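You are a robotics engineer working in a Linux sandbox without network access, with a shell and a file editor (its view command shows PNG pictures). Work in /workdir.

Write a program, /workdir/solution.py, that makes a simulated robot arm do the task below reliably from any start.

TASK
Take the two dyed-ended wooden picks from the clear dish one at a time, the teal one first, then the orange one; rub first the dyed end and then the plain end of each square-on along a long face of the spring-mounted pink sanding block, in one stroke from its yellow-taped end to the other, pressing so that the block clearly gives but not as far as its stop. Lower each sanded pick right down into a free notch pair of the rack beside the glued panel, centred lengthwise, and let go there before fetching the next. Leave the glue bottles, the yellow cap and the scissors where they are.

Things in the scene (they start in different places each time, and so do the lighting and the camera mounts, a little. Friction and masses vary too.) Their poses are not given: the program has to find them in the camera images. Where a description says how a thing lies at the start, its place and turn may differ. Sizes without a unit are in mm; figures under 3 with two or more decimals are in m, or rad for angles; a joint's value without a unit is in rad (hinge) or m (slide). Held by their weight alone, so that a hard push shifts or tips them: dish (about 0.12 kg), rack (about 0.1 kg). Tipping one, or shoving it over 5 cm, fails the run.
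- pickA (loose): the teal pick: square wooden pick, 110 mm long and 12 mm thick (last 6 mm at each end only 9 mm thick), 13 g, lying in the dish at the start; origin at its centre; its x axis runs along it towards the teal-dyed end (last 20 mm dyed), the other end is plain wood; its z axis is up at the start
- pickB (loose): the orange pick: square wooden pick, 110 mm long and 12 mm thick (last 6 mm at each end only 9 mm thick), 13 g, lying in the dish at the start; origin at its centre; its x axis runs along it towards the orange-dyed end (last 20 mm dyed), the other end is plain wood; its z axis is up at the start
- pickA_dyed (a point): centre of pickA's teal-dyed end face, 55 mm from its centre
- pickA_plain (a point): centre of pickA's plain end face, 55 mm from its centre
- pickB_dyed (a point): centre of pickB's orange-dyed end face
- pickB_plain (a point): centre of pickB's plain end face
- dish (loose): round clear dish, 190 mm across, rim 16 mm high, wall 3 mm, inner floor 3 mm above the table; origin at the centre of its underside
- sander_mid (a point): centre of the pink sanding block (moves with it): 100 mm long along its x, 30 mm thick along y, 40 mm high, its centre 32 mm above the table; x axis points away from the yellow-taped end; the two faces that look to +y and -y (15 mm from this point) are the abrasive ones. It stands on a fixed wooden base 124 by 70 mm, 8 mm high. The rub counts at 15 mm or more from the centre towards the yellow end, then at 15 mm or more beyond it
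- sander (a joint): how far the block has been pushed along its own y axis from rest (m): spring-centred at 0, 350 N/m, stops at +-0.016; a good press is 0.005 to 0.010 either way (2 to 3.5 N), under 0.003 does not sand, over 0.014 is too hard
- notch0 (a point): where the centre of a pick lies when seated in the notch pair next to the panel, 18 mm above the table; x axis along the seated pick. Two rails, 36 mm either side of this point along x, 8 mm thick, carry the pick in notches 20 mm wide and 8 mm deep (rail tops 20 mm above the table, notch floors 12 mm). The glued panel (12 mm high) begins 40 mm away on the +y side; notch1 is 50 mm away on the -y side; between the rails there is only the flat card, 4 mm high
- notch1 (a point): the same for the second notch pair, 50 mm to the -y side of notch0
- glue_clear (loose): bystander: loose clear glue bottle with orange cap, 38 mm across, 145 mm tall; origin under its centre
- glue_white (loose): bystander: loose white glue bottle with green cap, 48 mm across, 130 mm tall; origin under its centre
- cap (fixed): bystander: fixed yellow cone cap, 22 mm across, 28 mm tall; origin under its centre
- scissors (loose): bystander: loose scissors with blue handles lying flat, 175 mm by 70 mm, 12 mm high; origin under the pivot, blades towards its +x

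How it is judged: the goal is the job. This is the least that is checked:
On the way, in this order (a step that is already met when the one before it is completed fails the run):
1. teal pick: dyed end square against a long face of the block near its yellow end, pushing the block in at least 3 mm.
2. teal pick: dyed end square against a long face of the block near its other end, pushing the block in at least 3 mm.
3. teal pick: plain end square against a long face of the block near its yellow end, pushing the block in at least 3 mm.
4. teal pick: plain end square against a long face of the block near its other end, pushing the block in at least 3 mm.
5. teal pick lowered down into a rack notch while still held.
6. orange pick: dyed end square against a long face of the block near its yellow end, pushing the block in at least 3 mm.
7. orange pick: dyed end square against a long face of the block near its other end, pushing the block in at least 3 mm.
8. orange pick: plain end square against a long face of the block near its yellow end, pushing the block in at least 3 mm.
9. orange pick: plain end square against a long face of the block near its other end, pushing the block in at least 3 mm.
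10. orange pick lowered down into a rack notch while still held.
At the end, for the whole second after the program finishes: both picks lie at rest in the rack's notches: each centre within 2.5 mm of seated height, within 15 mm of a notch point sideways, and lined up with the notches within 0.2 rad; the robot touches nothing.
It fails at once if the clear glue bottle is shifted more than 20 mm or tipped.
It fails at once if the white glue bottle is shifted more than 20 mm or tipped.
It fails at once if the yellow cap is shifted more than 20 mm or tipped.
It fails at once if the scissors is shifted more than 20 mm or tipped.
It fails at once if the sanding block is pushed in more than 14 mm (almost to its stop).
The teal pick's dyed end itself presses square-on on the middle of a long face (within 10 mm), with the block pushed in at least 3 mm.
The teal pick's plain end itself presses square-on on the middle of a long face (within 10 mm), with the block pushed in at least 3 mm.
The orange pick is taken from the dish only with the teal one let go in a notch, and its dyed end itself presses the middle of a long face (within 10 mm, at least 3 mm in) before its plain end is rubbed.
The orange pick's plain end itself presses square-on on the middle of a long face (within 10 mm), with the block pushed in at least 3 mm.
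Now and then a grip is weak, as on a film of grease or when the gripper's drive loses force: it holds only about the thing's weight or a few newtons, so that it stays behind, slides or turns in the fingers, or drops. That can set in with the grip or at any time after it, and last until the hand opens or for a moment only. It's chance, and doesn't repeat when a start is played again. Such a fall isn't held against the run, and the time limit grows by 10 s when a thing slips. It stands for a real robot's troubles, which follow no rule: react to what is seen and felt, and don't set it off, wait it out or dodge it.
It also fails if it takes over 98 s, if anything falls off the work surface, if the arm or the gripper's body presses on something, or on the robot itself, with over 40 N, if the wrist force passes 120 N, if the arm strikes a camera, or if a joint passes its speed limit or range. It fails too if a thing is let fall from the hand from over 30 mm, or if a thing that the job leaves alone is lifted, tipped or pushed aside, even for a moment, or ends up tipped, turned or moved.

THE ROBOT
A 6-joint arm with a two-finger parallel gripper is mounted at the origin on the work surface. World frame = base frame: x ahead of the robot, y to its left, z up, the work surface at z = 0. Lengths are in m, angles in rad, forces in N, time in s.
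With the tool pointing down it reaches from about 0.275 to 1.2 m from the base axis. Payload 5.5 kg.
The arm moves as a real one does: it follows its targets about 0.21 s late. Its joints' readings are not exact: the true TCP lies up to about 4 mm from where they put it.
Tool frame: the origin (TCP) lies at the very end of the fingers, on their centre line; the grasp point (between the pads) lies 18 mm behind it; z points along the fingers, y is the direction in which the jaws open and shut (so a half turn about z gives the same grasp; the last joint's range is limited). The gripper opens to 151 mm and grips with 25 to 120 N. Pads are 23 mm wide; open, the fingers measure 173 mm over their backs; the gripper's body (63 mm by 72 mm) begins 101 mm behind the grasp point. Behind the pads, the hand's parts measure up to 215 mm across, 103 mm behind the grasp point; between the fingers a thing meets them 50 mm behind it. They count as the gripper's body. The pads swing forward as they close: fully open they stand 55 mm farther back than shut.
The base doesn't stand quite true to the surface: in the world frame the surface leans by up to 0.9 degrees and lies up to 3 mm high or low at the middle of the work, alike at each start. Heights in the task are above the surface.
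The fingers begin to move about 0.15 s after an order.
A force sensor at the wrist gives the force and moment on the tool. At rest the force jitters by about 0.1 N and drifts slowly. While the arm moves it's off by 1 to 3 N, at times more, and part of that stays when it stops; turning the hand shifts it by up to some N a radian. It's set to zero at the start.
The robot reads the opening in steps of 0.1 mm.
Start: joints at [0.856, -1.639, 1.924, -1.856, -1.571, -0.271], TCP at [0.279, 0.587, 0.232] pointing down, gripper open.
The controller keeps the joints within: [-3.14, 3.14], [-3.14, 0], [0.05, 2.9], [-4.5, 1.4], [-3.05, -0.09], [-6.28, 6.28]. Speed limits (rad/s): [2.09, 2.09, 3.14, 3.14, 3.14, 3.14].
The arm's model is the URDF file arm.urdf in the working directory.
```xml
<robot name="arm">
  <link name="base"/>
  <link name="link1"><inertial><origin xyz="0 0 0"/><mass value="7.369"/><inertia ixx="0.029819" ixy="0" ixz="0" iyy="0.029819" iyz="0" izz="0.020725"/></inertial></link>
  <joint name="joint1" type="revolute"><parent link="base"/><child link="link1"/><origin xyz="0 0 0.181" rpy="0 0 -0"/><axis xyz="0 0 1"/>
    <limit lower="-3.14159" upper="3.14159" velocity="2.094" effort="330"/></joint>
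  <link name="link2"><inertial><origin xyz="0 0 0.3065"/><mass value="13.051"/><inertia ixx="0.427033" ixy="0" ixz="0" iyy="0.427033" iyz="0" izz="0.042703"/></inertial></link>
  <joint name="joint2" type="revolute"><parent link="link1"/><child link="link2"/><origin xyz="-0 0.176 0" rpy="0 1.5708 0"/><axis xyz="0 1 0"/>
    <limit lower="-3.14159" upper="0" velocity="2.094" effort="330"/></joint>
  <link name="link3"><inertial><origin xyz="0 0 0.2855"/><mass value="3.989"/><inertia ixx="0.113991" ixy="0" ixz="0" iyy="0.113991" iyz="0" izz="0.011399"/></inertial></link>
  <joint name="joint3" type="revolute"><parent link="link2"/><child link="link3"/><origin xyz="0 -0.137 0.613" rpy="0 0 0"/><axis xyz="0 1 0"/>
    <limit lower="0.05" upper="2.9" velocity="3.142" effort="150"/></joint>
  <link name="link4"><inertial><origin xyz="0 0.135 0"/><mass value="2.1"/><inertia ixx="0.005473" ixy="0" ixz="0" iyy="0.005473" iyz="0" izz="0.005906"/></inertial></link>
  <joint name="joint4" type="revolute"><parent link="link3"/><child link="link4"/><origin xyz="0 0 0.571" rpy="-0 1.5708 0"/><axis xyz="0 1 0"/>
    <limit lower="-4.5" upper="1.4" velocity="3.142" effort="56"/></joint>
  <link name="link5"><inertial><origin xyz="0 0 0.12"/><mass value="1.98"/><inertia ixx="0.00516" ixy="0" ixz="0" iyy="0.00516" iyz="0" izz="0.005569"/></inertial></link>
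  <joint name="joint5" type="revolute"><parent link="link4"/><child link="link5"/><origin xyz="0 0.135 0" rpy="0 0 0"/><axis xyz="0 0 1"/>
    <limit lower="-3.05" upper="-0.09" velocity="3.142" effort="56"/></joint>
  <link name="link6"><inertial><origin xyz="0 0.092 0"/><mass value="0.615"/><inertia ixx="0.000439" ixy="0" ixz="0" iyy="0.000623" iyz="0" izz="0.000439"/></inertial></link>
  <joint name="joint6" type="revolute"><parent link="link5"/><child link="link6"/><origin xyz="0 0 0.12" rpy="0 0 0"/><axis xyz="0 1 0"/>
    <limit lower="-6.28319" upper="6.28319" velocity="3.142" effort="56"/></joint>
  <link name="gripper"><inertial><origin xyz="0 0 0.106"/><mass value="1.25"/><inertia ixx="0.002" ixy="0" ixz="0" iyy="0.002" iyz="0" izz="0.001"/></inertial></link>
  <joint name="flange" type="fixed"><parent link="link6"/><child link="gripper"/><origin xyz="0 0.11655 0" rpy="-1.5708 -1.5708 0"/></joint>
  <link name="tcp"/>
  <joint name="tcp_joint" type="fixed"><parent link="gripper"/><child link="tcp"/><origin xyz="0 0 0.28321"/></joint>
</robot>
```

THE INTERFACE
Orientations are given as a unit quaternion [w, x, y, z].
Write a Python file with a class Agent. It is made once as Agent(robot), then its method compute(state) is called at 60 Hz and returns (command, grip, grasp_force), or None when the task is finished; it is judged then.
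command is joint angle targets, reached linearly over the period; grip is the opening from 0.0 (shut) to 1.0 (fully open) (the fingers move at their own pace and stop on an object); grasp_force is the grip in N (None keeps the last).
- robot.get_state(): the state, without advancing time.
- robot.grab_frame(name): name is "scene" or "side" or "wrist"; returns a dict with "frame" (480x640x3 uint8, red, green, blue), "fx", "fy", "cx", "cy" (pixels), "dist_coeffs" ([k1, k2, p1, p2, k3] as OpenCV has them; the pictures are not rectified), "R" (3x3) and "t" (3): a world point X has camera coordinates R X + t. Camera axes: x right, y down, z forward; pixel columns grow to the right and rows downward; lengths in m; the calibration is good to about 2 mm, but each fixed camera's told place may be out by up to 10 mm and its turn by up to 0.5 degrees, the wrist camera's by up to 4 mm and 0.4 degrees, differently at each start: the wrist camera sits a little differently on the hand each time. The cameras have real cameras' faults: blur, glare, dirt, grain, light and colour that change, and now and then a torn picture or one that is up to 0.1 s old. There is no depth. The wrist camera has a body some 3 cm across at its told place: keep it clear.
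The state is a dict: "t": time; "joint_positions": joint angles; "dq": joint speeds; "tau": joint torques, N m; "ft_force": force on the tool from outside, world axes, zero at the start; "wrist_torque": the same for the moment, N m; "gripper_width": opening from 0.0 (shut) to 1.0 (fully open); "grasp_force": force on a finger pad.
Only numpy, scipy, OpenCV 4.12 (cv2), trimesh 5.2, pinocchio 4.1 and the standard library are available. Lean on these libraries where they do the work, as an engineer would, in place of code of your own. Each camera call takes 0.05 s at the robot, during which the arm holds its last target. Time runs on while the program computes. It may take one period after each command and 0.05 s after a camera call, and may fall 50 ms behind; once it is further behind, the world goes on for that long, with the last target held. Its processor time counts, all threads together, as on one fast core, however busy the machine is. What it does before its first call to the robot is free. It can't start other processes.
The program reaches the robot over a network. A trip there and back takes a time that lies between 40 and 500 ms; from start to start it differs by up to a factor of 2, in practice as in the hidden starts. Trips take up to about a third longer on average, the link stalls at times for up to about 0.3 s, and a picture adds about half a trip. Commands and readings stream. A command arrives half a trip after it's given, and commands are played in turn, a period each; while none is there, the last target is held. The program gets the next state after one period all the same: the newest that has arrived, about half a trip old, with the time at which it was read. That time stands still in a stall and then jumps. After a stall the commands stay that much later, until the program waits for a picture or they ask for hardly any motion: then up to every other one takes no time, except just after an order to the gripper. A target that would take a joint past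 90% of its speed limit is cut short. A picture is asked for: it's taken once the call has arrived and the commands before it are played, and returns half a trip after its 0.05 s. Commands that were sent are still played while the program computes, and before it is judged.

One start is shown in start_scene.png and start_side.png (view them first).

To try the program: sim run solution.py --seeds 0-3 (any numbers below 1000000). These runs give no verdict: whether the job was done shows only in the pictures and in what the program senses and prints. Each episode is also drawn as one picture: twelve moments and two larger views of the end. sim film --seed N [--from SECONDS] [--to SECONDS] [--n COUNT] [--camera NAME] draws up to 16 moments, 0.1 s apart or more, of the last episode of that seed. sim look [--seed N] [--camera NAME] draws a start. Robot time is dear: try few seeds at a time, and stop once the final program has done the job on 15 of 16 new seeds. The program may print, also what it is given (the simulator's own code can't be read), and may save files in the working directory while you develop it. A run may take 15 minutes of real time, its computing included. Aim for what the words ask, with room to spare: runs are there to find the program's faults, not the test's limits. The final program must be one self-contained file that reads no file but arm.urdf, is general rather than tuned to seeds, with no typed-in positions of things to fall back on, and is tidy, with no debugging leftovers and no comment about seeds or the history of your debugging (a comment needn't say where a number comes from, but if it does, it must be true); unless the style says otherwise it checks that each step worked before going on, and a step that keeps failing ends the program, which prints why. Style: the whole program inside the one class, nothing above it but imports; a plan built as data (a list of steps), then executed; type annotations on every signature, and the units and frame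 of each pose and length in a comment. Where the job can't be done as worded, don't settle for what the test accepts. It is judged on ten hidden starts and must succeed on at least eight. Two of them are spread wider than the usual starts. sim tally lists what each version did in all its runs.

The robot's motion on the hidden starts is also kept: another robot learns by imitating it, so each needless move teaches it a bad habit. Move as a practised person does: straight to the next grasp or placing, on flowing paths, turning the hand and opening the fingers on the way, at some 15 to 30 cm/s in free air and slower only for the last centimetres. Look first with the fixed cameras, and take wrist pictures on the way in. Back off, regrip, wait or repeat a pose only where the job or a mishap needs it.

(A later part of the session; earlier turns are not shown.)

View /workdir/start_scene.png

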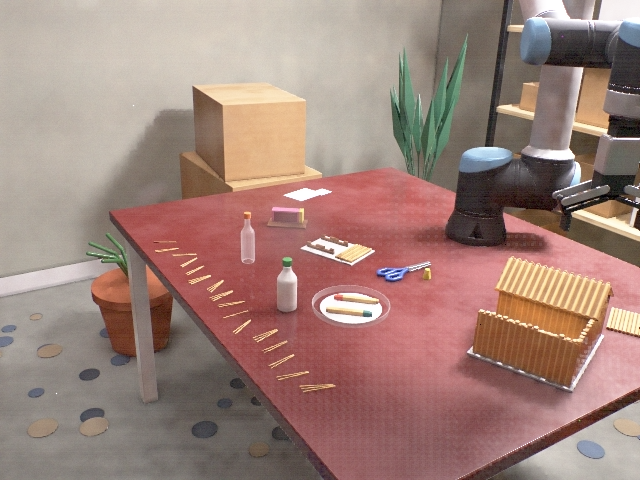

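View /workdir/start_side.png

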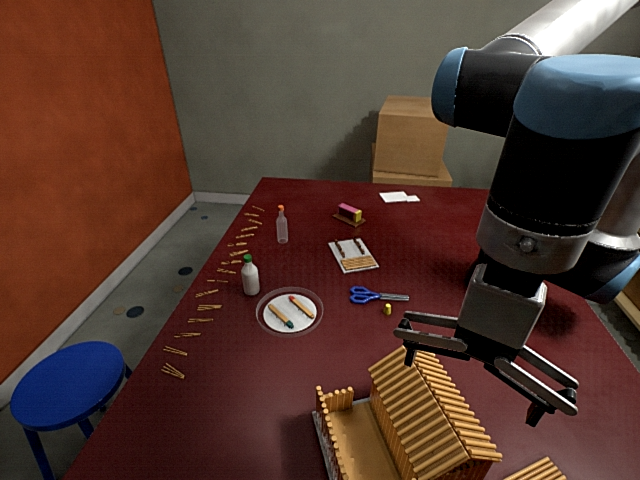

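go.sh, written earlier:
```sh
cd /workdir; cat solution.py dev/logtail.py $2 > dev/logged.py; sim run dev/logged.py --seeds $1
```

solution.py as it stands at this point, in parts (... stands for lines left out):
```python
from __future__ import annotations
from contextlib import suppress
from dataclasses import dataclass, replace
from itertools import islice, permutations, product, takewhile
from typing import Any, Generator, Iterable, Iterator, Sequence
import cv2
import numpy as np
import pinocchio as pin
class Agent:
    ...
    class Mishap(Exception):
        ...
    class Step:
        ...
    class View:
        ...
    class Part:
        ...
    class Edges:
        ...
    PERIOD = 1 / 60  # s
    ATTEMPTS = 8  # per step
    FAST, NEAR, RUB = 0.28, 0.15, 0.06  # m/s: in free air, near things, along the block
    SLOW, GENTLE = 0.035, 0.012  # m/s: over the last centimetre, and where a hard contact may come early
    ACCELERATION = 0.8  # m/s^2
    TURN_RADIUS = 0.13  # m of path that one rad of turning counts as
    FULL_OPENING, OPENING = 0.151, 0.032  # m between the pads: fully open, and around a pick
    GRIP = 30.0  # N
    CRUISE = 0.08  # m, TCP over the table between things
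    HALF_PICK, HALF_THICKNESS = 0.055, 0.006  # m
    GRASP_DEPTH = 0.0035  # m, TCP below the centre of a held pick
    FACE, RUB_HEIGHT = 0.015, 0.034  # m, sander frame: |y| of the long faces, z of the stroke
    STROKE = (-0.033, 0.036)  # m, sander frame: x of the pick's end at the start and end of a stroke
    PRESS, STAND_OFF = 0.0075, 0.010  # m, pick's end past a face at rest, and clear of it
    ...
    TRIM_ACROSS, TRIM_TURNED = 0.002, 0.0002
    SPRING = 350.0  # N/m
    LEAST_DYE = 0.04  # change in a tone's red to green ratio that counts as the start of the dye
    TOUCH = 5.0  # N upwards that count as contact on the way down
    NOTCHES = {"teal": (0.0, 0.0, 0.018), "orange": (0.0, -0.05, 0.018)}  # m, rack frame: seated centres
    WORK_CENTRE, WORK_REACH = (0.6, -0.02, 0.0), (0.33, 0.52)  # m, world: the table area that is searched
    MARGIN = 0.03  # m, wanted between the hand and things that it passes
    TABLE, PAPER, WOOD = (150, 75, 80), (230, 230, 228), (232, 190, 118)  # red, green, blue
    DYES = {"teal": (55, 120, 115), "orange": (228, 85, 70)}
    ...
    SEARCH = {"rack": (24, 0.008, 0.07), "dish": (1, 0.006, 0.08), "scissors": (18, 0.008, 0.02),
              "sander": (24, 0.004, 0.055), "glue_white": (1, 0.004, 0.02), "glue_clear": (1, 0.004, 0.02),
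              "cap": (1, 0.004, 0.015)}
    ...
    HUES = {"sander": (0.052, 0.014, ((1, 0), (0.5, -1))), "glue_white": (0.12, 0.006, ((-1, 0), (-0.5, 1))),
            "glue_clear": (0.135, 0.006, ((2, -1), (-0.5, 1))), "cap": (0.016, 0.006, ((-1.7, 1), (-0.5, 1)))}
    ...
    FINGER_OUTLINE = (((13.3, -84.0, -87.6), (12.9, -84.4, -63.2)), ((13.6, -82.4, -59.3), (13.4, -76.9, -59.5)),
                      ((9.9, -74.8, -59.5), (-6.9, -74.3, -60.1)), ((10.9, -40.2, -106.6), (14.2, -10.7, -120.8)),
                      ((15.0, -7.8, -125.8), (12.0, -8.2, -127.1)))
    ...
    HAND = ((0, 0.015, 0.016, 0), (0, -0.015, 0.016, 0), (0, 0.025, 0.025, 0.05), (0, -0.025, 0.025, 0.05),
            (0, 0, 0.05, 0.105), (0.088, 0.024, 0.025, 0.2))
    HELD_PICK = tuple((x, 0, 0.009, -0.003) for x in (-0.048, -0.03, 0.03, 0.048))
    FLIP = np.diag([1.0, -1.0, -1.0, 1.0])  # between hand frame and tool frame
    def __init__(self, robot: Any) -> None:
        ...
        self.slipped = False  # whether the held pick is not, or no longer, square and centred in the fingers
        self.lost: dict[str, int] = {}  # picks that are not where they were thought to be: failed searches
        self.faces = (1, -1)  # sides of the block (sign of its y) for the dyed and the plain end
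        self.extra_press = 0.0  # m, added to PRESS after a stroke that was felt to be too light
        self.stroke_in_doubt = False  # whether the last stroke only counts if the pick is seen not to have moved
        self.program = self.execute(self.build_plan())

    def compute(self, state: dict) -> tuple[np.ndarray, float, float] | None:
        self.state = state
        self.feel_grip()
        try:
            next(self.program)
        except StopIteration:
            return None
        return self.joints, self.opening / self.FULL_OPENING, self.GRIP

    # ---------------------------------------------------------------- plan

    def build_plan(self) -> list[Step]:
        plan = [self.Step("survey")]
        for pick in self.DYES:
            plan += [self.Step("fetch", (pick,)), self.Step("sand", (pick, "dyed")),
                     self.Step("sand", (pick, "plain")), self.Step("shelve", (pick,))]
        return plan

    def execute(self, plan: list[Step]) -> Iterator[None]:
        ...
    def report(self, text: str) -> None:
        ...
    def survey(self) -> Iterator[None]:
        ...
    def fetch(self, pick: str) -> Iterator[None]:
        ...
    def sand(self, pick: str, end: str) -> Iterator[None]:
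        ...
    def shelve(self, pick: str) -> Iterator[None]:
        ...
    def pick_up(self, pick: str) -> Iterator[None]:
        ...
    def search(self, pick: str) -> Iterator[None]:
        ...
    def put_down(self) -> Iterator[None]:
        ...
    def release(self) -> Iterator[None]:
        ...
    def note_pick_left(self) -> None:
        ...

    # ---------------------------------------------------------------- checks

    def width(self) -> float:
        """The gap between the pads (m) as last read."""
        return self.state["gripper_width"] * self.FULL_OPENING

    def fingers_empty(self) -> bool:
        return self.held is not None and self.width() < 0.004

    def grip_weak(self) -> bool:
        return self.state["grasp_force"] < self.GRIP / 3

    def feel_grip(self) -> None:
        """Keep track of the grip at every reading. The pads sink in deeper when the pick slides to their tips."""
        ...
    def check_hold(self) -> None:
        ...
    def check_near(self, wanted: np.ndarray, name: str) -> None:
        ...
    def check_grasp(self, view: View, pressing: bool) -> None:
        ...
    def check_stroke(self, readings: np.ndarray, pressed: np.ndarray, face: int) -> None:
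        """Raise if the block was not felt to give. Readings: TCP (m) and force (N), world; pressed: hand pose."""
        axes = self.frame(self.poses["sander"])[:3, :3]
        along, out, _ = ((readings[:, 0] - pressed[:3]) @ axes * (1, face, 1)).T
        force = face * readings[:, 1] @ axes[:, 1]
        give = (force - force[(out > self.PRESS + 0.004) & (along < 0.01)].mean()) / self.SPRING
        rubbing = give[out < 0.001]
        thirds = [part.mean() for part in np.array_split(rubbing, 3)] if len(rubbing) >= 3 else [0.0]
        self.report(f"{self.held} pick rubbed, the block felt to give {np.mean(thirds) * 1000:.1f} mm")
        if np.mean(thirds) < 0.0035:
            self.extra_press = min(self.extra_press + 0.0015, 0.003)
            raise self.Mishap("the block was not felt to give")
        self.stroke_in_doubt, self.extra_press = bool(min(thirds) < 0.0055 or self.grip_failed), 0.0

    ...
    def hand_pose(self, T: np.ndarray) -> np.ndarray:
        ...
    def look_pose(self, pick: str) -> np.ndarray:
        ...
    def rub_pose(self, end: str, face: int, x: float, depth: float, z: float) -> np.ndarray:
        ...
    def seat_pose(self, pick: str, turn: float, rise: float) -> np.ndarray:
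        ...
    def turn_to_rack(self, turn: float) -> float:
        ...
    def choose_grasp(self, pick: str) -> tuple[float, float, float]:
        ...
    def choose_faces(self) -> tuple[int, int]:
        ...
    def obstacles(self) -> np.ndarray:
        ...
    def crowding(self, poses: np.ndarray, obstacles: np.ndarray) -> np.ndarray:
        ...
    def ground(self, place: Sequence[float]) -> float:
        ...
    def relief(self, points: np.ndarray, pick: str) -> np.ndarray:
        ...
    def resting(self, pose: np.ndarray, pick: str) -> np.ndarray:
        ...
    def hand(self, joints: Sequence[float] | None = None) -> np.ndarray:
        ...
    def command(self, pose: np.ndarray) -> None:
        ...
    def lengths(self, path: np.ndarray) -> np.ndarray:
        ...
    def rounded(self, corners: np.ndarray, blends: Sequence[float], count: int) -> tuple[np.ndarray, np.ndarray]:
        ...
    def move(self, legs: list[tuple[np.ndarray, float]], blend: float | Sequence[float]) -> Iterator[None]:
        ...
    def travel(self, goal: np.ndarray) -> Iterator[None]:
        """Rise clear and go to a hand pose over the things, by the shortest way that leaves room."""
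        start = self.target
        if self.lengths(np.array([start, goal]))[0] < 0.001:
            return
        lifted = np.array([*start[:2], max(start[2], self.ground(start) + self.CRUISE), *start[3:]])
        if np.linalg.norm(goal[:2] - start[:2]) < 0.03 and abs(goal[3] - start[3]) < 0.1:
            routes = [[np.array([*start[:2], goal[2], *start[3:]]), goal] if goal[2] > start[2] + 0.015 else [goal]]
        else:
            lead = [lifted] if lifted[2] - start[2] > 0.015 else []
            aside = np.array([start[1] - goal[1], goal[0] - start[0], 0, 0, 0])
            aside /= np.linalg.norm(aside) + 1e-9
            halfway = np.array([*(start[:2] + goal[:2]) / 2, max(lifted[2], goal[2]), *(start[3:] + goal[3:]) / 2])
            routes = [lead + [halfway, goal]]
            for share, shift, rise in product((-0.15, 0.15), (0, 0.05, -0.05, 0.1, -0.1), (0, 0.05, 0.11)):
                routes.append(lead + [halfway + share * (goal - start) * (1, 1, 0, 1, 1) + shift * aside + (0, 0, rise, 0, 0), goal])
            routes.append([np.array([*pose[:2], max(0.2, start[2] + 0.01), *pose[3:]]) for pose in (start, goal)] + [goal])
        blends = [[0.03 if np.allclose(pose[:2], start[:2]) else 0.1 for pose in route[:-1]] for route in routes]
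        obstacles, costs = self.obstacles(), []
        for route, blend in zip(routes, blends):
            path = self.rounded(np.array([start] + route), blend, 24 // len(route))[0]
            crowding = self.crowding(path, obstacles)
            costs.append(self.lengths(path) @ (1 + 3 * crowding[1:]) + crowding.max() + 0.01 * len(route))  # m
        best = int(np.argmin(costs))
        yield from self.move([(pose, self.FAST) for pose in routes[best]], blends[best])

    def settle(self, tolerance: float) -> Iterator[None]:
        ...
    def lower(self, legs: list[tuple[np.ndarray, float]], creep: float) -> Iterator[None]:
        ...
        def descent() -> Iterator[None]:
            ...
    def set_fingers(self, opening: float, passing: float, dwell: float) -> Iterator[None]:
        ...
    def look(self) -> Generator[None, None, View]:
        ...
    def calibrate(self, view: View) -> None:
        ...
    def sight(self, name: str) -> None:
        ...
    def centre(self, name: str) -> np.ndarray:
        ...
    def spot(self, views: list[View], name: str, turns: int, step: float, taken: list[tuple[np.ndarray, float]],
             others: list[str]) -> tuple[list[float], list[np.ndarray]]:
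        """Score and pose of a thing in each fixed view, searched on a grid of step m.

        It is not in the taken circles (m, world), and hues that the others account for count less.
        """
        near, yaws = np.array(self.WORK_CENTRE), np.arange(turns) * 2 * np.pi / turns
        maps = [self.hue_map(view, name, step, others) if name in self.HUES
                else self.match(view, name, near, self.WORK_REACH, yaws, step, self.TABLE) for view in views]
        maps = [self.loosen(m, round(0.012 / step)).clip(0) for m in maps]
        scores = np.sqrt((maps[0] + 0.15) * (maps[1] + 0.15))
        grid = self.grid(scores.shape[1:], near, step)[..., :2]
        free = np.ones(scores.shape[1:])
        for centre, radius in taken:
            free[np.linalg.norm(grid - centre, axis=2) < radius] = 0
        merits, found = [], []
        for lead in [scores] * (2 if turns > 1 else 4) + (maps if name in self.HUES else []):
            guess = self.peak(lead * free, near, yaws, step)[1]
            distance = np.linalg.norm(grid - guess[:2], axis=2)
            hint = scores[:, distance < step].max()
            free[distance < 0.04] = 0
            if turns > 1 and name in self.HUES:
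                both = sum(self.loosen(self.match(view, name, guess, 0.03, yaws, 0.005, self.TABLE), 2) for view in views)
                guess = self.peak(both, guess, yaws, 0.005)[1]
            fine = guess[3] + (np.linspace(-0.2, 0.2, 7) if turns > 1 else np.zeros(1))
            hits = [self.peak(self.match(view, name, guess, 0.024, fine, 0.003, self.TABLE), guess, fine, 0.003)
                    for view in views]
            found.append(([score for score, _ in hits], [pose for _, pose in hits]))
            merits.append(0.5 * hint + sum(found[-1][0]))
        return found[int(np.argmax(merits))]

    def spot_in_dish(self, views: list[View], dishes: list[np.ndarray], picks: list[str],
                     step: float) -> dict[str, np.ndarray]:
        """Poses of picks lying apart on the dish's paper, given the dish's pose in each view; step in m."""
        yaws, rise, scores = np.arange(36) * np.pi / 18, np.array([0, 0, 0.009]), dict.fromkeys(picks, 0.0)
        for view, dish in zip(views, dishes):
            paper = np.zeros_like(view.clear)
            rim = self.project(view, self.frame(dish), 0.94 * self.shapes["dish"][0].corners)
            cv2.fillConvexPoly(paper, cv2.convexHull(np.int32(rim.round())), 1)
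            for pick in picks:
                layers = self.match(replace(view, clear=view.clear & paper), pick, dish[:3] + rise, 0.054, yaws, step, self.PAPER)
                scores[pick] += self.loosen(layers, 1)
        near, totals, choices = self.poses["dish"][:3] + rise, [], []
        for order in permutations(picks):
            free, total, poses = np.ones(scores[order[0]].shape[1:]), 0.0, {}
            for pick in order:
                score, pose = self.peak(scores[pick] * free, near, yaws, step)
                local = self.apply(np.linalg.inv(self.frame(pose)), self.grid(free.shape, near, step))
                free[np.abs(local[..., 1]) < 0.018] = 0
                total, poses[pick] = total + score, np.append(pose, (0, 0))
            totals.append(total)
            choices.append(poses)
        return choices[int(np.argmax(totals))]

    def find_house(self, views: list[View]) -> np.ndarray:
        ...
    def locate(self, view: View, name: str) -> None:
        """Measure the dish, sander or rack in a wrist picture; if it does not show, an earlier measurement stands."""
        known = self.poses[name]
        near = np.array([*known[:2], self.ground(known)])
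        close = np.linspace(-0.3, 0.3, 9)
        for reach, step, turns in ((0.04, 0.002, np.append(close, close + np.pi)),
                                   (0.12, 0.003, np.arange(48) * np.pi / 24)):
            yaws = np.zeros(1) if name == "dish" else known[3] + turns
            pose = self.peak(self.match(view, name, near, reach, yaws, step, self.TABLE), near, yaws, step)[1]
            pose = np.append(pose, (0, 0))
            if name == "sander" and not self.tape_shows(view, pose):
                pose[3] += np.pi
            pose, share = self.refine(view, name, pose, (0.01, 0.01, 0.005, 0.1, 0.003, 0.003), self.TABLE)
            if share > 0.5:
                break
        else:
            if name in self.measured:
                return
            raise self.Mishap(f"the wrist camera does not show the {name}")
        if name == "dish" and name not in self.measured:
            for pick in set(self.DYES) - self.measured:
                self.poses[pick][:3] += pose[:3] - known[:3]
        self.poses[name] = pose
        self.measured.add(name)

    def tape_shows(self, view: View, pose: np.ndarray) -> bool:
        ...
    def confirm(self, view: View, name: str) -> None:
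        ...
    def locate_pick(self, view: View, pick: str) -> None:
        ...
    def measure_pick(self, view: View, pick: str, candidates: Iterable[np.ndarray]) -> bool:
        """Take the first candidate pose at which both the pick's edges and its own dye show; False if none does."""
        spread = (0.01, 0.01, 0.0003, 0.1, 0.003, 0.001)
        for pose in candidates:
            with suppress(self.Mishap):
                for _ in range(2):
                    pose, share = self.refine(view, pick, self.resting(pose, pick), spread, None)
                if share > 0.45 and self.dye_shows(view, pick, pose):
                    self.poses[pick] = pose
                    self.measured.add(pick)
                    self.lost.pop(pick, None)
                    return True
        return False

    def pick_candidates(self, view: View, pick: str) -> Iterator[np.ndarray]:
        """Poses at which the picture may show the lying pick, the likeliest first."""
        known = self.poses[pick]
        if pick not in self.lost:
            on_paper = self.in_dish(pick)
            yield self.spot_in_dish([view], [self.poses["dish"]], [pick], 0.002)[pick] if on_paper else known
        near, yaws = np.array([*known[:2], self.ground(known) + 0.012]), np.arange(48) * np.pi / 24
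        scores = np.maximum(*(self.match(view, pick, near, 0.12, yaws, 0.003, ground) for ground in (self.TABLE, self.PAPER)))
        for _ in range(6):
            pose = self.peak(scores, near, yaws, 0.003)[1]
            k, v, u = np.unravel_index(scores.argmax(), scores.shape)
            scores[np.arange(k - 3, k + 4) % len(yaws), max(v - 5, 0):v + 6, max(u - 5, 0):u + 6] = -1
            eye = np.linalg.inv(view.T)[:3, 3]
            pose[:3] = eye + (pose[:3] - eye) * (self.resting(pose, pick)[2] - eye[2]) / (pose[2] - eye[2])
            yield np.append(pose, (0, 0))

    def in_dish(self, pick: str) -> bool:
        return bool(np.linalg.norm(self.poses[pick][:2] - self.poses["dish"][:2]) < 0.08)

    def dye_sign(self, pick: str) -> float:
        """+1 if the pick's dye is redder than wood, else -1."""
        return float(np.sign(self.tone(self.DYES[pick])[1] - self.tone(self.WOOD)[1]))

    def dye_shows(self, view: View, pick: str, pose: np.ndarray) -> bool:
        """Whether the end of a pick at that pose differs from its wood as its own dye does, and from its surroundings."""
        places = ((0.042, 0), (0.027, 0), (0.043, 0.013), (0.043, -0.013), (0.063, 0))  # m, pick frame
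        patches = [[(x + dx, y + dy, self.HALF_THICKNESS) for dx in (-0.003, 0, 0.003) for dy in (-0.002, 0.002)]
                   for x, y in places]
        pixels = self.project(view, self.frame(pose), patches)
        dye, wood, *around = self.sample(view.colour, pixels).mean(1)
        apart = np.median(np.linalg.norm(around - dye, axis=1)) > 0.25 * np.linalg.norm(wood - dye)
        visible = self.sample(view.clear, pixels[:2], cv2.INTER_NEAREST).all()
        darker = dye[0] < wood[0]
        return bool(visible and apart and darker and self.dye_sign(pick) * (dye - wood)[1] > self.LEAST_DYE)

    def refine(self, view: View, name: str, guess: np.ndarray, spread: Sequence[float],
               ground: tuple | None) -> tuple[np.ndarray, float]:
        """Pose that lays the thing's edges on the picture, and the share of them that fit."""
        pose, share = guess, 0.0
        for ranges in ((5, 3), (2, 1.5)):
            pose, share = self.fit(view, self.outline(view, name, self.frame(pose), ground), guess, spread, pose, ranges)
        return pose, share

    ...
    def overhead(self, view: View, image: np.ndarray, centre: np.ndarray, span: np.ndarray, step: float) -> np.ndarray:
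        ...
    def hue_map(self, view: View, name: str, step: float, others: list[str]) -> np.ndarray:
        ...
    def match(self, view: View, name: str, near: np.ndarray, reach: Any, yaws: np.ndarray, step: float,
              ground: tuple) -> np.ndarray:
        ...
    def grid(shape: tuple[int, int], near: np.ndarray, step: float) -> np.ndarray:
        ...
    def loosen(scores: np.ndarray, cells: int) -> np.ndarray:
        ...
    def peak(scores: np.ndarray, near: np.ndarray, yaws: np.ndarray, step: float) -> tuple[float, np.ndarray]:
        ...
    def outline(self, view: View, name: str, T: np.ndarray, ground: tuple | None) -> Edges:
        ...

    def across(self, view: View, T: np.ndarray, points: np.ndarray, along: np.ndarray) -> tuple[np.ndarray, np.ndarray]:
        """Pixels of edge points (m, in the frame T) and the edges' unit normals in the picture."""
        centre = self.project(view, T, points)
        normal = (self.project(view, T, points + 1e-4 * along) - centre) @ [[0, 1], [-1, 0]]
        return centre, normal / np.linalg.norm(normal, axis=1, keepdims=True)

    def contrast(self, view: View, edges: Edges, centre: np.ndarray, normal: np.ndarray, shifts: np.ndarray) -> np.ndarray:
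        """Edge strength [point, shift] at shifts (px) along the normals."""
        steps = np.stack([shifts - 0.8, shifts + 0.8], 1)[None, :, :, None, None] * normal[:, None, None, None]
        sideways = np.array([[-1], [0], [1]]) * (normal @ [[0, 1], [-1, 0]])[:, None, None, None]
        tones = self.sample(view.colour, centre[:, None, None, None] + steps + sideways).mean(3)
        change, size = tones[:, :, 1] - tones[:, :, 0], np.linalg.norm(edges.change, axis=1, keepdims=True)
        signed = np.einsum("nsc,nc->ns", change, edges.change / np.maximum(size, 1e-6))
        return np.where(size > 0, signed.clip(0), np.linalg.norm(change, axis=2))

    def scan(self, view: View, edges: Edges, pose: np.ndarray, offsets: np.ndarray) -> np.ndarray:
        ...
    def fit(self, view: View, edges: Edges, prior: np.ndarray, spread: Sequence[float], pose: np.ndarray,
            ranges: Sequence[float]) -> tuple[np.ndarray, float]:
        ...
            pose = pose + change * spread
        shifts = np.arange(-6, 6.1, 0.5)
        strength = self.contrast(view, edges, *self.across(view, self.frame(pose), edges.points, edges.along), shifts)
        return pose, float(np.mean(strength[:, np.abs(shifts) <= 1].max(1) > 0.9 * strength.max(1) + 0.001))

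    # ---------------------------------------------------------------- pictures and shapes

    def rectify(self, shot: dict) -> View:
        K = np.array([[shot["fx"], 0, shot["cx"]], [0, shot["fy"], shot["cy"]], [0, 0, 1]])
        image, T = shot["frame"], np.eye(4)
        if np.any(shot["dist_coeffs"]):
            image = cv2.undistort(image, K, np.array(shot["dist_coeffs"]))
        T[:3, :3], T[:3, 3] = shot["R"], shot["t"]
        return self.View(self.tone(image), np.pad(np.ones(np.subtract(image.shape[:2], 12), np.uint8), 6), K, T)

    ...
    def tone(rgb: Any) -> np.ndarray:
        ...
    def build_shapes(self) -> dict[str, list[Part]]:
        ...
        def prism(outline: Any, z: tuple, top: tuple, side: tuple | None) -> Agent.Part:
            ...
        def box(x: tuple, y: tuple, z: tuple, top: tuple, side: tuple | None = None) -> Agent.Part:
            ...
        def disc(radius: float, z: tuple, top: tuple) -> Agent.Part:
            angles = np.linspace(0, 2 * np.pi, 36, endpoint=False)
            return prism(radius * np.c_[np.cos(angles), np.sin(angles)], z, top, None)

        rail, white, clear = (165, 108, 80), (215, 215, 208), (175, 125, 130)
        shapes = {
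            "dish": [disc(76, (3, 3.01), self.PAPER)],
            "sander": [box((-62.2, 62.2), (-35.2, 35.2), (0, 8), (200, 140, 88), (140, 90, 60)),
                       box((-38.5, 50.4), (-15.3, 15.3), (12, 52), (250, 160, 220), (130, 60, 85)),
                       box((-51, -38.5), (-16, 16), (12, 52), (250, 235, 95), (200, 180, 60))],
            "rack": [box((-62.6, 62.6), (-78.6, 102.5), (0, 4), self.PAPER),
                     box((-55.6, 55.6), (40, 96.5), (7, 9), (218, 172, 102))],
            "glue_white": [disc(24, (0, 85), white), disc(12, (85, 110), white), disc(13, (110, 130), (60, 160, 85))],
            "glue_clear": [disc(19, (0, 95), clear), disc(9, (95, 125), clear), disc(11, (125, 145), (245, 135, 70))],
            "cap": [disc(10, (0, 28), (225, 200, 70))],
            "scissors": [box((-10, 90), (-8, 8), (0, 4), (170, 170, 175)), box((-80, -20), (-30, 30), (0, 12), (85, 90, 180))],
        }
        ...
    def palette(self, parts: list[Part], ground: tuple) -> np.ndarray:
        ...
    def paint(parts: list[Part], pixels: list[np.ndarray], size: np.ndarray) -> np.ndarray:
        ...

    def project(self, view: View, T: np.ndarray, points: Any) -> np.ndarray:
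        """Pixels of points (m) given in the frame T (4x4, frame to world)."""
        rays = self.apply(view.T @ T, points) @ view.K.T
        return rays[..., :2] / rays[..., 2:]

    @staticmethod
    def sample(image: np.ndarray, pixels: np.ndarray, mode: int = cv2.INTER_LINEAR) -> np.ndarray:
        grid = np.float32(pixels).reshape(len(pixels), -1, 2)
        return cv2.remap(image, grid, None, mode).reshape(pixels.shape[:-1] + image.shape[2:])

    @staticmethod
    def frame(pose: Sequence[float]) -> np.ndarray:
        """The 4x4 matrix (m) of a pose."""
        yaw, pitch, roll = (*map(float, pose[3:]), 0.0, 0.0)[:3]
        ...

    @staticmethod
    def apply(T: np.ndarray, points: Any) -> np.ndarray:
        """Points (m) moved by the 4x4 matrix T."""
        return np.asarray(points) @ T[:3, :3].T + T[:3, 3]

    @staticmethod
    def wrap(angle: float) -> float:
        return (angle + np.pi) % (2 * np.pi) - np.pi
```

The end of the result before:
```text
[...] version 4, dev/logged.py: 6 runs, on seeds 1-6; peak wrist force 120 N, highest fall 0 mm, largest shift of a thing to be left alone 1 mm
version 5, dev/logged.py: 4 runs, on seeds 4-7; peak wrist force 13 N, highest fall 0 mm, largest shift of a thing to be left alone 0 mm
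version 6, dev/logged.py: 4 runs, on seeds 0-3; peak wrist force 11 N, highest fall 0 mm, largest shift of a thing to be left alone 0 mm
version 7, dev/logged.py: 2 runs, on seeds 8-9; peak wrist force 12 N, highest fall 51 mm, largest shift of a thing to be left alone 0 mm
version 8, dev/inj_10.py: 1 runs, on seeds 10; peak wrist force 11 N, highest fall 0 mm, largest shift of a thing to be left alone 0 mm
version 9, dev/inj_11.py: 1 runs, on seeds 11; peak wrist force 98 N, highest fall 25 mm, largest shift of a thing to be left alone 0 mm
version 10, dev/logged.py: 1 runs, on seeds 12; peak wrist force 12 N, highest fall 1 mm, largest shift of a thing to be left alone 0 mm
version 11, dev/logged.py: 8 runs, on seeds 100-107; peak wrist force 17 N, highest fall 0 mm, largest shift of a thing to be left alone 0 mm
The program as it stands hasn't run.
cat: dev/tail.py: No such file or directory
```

```bash
cd /workdir && python - <<'E'
s=open('solution.py').read()
def r(a,b):
    global s
    assert s.count(a)==1,a
    s=s.replace(a,b)
r("""            for share, shift, rise in product((-0.15, 0.15), (0, 0.05, -0.05, 0.1, -0.1), (0, 0.05, 0.11)):
                routes.append(lead + [halfway + share * (goal - start) * (1, 1, 0, 1, 1) + shift * aside + (0, 0, rise, 0, 0), goal])
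            routes.append([np.array([*pose[:2], max(0.2, start[2] + 0.01), *pose[3:]]) for pose in (start, goal)] + [goal])
""","""            ahead = (goal - start) * (1, 1, 0, 1, 1)
            for share, shift, rise in product((-0.15, 0.15), (0, 0.05, -0.05, 0.1, -0.1), (0, 0.05, 0.11)):  # 1, m, m
                routes.append(lead + [halfway + share * ahead + shift * aside + (0, 0, rise, 0, 0), goal])
            over_all = max(0.2, start[2] + 0.01)  # m, world
            routes.append([np.array([*pose[:2], over_all, *pose[3:]]) for pose in (start, goal)] + [goal])
""")
r("""                both = sum(self.loosen(self.match(view, name, guess, 0.03, yaws, 0.005, self.TABLE), 2) for view in views)
                guess = self.peak(both, guess, yaws, 0.005)[1]
""","""                both = [self.loosen(self.match(view, name, guess, 0.03, yaws, 0.005, self.TABLE), 2) for view in views]
                guess = self.peak(sum(both), guess, yaws, 0.005)[1]
""")
r("""            for pick in picks:
                layers = self.match(replace(view, clear=view.clear & paper), pick, dish[:3] + rise, 0.054, yaws, step, self.PAPER)
""","""            view = replace(view, clear=view.clear & paper)
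            for pick in picks:
                layers = self.match(view, pick, dish[:3] + rise, 0.054, yaws, step, self.PAPER)
""")
r("""        scores = np.maximum(*(self.match(view, pick, near, 0.12, yaws, 0.003, ground) for ground in (self.TABLE, self.PAPER)))
""","""        scores = np.maximum(*(self.match(view, pick, near, 0.12, yaws, 0.003, ground)
                              for ground in (self.TABLE, self.PAPER)))
""")
r('''"""Whether the end of a pick at that pose differs from its wood as its own dye does, and from its surroundings."""''','''"""Whether the end of a pick at that pose differs from its wood as its dye does, and from what is around."""''')
r("""            pose, share = self.fit(view, self.outline(view, name, self.frame(pose), ground), guess, spread, pose, ranges)
""","""            edges = self.outline(view, name, self.frame(pose), ground)
            pose, share = self.fit(view, edges, guess, spread, pose, ranges)
""")
r("for ranges in ((5, 3), (2, 1.5)):\n","for ranges in ((5, 3), (2, 1.5)):  # px\n")
r("""centre: np.ndarray, normal: np.ndarray, shifts: np.ndarray) -> np.ndarray:
        \"\"\"Edge""","""centre: np.ndarray, normal: np.ndarray,
                 shifts: np.ndarray) -> np.ndarray:
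        \"\"\"Edge""")
r("""(170, 170, 175)), box((-80""","""(170, 170, 175)),
                         box((-80""")
r("""    def in_dish(self, pick: str) -> bool:
""","""    def in_dish(self, pick: str) -> bool:
        \"\"\"Whether the pick's centre is thought to lie within 0.08 m of the dish's.\"\"\"
""")
r("""    def rectify(self, shot: dict) -> View:
""","""    def rectify(self, shot: dict) -> View:
        \"\"\"The View of a picture as the robot gives it, without lens distortion.\"\"\"
""")
r("""mode: int = cv2.INTER_LINEAR) -> np.ndarray:
""","""mode: int = cv2.INTER_LINEAR) -> np.ndarray:
        \"\"\"The image's values at those pixels (column, row).\"\"\"
""")
r("""    def wrap(angle: float) -> float:
""","""    def wrap(angle: float) -> float:
        \"\"\"The same angle (rad) between -pi and pi.\"\"\"
""")
r("""        close = np.linspace(-0.3, 0.3, 9)
        for reach, step, turns in ((0.04, 0.002, np.append(close, close + np.pi)),
""","""        close = np.linspace(-0.3, 0.3, 9)  # rad
        for reach, step, turns in ((0.04, 0.002, np.append(close, close + np.pi)),  # m, m, rad
""")
r("spread = (0.01, 0.01, 0.0003, 0.1, 0.003, 0.001)\n","spread = (0.01, 0.01, 0.0003, 0.1, 0.003, 0.001)  # m and rad, see Agent.fit\n")
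r("""    def fingers_empty(self) -> bool:
""","""    def fingers_empty(self) -> bool:
        \"\"\"Whether the pads have closed to under 0.004 m though they should hold a pick.\"\"\"
""")
r("""    def build_plan(self) -> list[Step]:
""","""    def build_plan(self) -> list[Step]:
        \"\"\"The job as a list of steps.\"\"\"
""")
r("""np.ndarray, float, float] | None:
""","""np.ndarray, float, float] | None:
        \"\"\"One period: joint targets (rad), opening (0 to 1) and grip (N), or None at the end.\"\"\"
""")
open('solution.py','w').write(s)
E
awk 'length>120{print FILENAME": "FNR}' solution.py; python -m pyflakes solution.py 2>&1 | head; cat dev/logtail.py | head -60
bash dev/go.sh 101-102 | grep -v -e drawn -e printed | sed 's/pick rubbed, the block felt to give/rub/' | cut -c1-200
```

```text


import pickle, os, time
np.set_printoptions(suppress=True,linewidth=150)
class _Rob:
    def __init__(s, r, a): s.r=r; s.a=a; s.pics=[]
    def get_state(s): return s.r.get_state()
    def grab_frame(s, n):
        c=s.r.grab_frame(n); s.pics.append(dict(c,name=n,st=s.a.state,held=s.a.held,grasp=s.a.grasp.copy(),poses={k:v.copy() for k,v in s.a.poses.items()},target=s.a.target.copy(),measured=set(s.a.measured))); return c
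_A=Agent
class Agent(_A):
    def __init__(s, robot):
        s.rob=_Rob(robot,s); s.log=[]; s.snaps=[]; super().__init__(s.rob)
    def fault(s): pass
    def compute(s, st):
        try:
            s.state=st; s.fault()
            r=super().compute(st)
        except Exception:
            import traceback; traceback.print_exc(); print(traceback.format_exc()); r=None
        s.log.append(np.r_[st['t'],s.target,s.hand()[:3,3],st['ft_force'],st['wrist_torque'],st['gripper_width']*151,st['grasp_force'],s.opening])
        if r is None:
            f=f'data/run{os.getpid()}.pkl'; print('log',f)
            pickle.dump(dict(log=np.array(s.log),pics=s.rob.pics,poses=s.poses,err=s.mount_error,mount=s.mount),open(f,'wb'))
        return r

    def refine(s,view,name,*a):
        r=super().refine(view,name,*a); s.lastfit=r; return r
    def check_grasp(s,view,pressing):
        try: super().check_grasp(view,pressing)
        finally: s.note(f'g[{s.lastfit[0][0]*1000:.1f} p{s.lastfit[0][4]:.2f} w{s.width()*1000:.1f}/{s.grasp_width*1000:.1f}{" F" if s.grip_failed else ""}]')
    def locate(s,view,name):
        super().locate(view,name); s.note(f'{name[0]}{s.lastfit[1]:.2f}')
    def measure_pick(s,view,pick,c):
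        r=super().measure_pick(view,pick,c); s.note(f'{pick[0].upper()}{s.lastfit[1]:.2f}'+('' if r else '!')); return r
    def choose_faces(s):
        f=super().choose_faces(); s.note('TURN' if f[0]==f[1] else 'hop'); return f
    notes=''
    def note(s,t): s.notes+=' '+t
    def report(s,t): super().report(t+'   |'+s.notes); s.notes=''
seed 101: ran (45.28 s, 1.55 s of it while the program computed)
  peaks (forces smoothed over 0.04 s; joint_speed as a share of its limit): {'wrist_N': 10.96, 'joint_speed': 0.67}
     12.5 s: teal rub 6.8 mm   | d1.00 T0.98 O0.93 TURN g[-1.1 p-0.00 w9.3/9.3] s0.97
     17.5 s: teal rub 7.5 mm   | g[0.2 p-0.06 w9.3/9.3]
     23.7 s: teal pick seated, +0.3 mm along and +0.3 mm across its notches   | g[-1.0 p-0.00 w9.3/9.3] r0.90 T0.96
     32.4 s: orange rub 9.0 mm   | d1.00 O1.00 TURN g[-1.2 p0.00 w9.3/9.3] s0.98
     37.4 s: orange rub 8.8 mm   | g[-0.9 p-0.00 w9.3/9.3]
     43.7 s: orange pick seated, +0.4 mm along and +0.2 mm across its notches   | g[-1.0 p-0.01 w9.3/9.3] r0.87 O0.93
     43.7 s: both picks are sanded and lie in the rack   |
    log data/run703.pkl
seed 102: ran (47.17 s, 1.52 s of it while the program computed)
  peaks (forces smoothed over 0.04 s; joint_speed as a share of its limit): {'wrist_N': 10.08, 'joint_speed': 0.69}
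     13.5 s: teal rub 9.4 mm   | d0.99 T0.98 O0.89 TURN g[-0.1 p-0.02 w9.4/9.4] s0.95
     18.6 s: teal rub 7.4 mm   | g[0.7 p-0.05 w9.4/9.4]
     23.8 s: teal pick seated, +0.5 mm along and -0.4 mm across its notches   | g[0.2 p-0.03 w9.4/9.4] r0.97 T0.96
     34.8 s: orange rub 8.3 mm   | d0.99 O0.94 TURN g[0.0 p-0.04 w9.4/9.4] s0.93
     39.8 s: orange rub 5.2 mm   | g[0.0 p-0.04 w9.4/9.4]
     45.6 s: orange pick seated, +0.0 mm along and -0.6 mm across its notches   | g[-0.4 p-0.01 w9.4/9.4] r0.94 O0.97
     45.6 s: both picks are sanded and lie in the rack   |
    log data/run704.pkl
2 run
```

```bash
cd /workdir && for s in 68 73 23; do bash dev/go.sh $s | grep -v -e printed | sed 's/pick rubbed, the block felt to give/rub/' | cut -c1-200; done
```

```text
seed 68: ran (54.88 s, 1.62 s of it while the program computed)
  peaks (forces smoothed over 0.04 s; joint_speed as a share of its limit): {'wrist_N': 10.91, 'joint_speed': 0.56}
      9.8 s: sand teal dyed: the sander lies otherwise than expected   | d1.00 T0.98 O0.75! hop g[0.1 p-0.03 w9.3/9.3] s0.91
     13.7 s: teal rub 9.5 mm   | hop g[0.1 p-0.03 w9.3/9.3] s0.94
     17.9 s: teal rub 7.1 mm   | g[0.3 p-0.03 w9.3/9.3]
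     22.7 s: teal pick seated, +0.3 mm along and -0.5 mm across its notches   | g[0.3 p-0.02 w9.3/9.3] r0.97 T0.97
     29.9 s: sand orange dyed: the grip has given way   | d1.00 O0.91 hop g[-1.4 p-0.01 w10.9/9.3 F]
     36.8 s: sand orange dyed: the pick is not in the fingers   | O0.91 hop
     44.0 s: orange rub 7.2 mm   | O0.91 hop g[0.1 p-0.03 w9.4/9.4] s0.93
     48.3 s: orange rub 7.9 mm   | g[0.4 p-0.05 w9.4/9.4]
     53.4 s: orange pick seated, +0.3 mm along and -0.5 mm across its notches   | g[0.0 p-0.02 w9.4/9.4] r0.94 O0.92
     53.4 s: both picks are sanded and lie in the rack   |
    log data/run3437.pkl
seed 68 drawn, picture: /workdir/pics/film_113_68.png
1 run
seed 73: ran (55.77 s, 1.93 s of it while the program computed)
  peaks (forces smoothed over 0.04 s; joint_speed as a share of its limit): {'wrist_N': 13.03, 'joint_speed': 0.43}
     10.2 s: sand teal dyed: the grip has given way   | d1.00 T0.95 O0.32! hop g[-0.6 p0.02 w11.7/9.3 F]
     16.9 s: sand teal dyed: the pick is not in the fingers   | T1.00 O1.00! hop
     24.0 s: teal rub 7.2 mm   | s0.86 T0.95 O0.95! hop g[0.1 p-0.04 w9.4/9.4] s0.93
     28.2 s: teal rub 7.5 mm   | g[0.2 p-0.05 w9.4/9.4]
     34.3 s: teal pick seated, +0.1 mm along and +1.1 mm across its notches   | g[0.0 p-0.04 w9.4/9.4] r0.92 T1.00
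     43.5 s: orange rub 7.8 mm   | d1.00 O0.93 hop g[0.5 p-0.03 w9.3/9.3] s0.92
     47.7 s: orange rub 7.5 mm   | g[0.7 p-0.05 w9.3/9.3]
     54.3 s: orange pick seated, +0.6 mm along and +0.9 mm across its notches   | g[0.0 p-0.00 w9.3/9.3] r0.91 O0.97
     54.3 s: both picks are sanded and lie in the rack   |
    log data/run5157.pkl
seed 73 drawn, picture: /workdir/pics/film_114_73.png
1 run
seed 23: ran (45.69 s, 1.59 s of it while the program computed)
  peaks (forces smoothed over 0.04 s; joint_speed as a share of its limit): {'wrist_N': 11.26, 'joint_speed': 0.67}
     13.0 s: teal rub 5.8 mm   | d0.99 T0.96 O0.74 TURN g[-0.0 p-0.00 w9.3/9.3] s0.84
     18.1 s: teal rub 7.4 mm   | g[-0.1 p-0.01 w9.3/9.3]
     23.6 s: teal pick seated, -0.0 mm along and -0.2 mm across its notches   | g[-0.2 p0.02 w9.3/9.3] r0.93 T0.85
     33.2 s: orange rub 8.2 mm   | d1.00 O0.98 TURN g[-0.9 p0.01 w9.3/9.3] s0.89
     38.1 s: orange rub 8.6 mm   | g[-0.9 p-0.00 w9.3/9.3]
     44.2 s: orange pick seated, +0.2 mm along and -0.4 mm across its notches   | g[0.4 p-0.06 w9.3/9.3] r0.88 O0.88
     44.2 s: both picks are sanded and lie in the rack   |
    log data/run6765.pkl
seed 23 drawn, picture: /workdir/pics/film_115_23.png
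1 run
```

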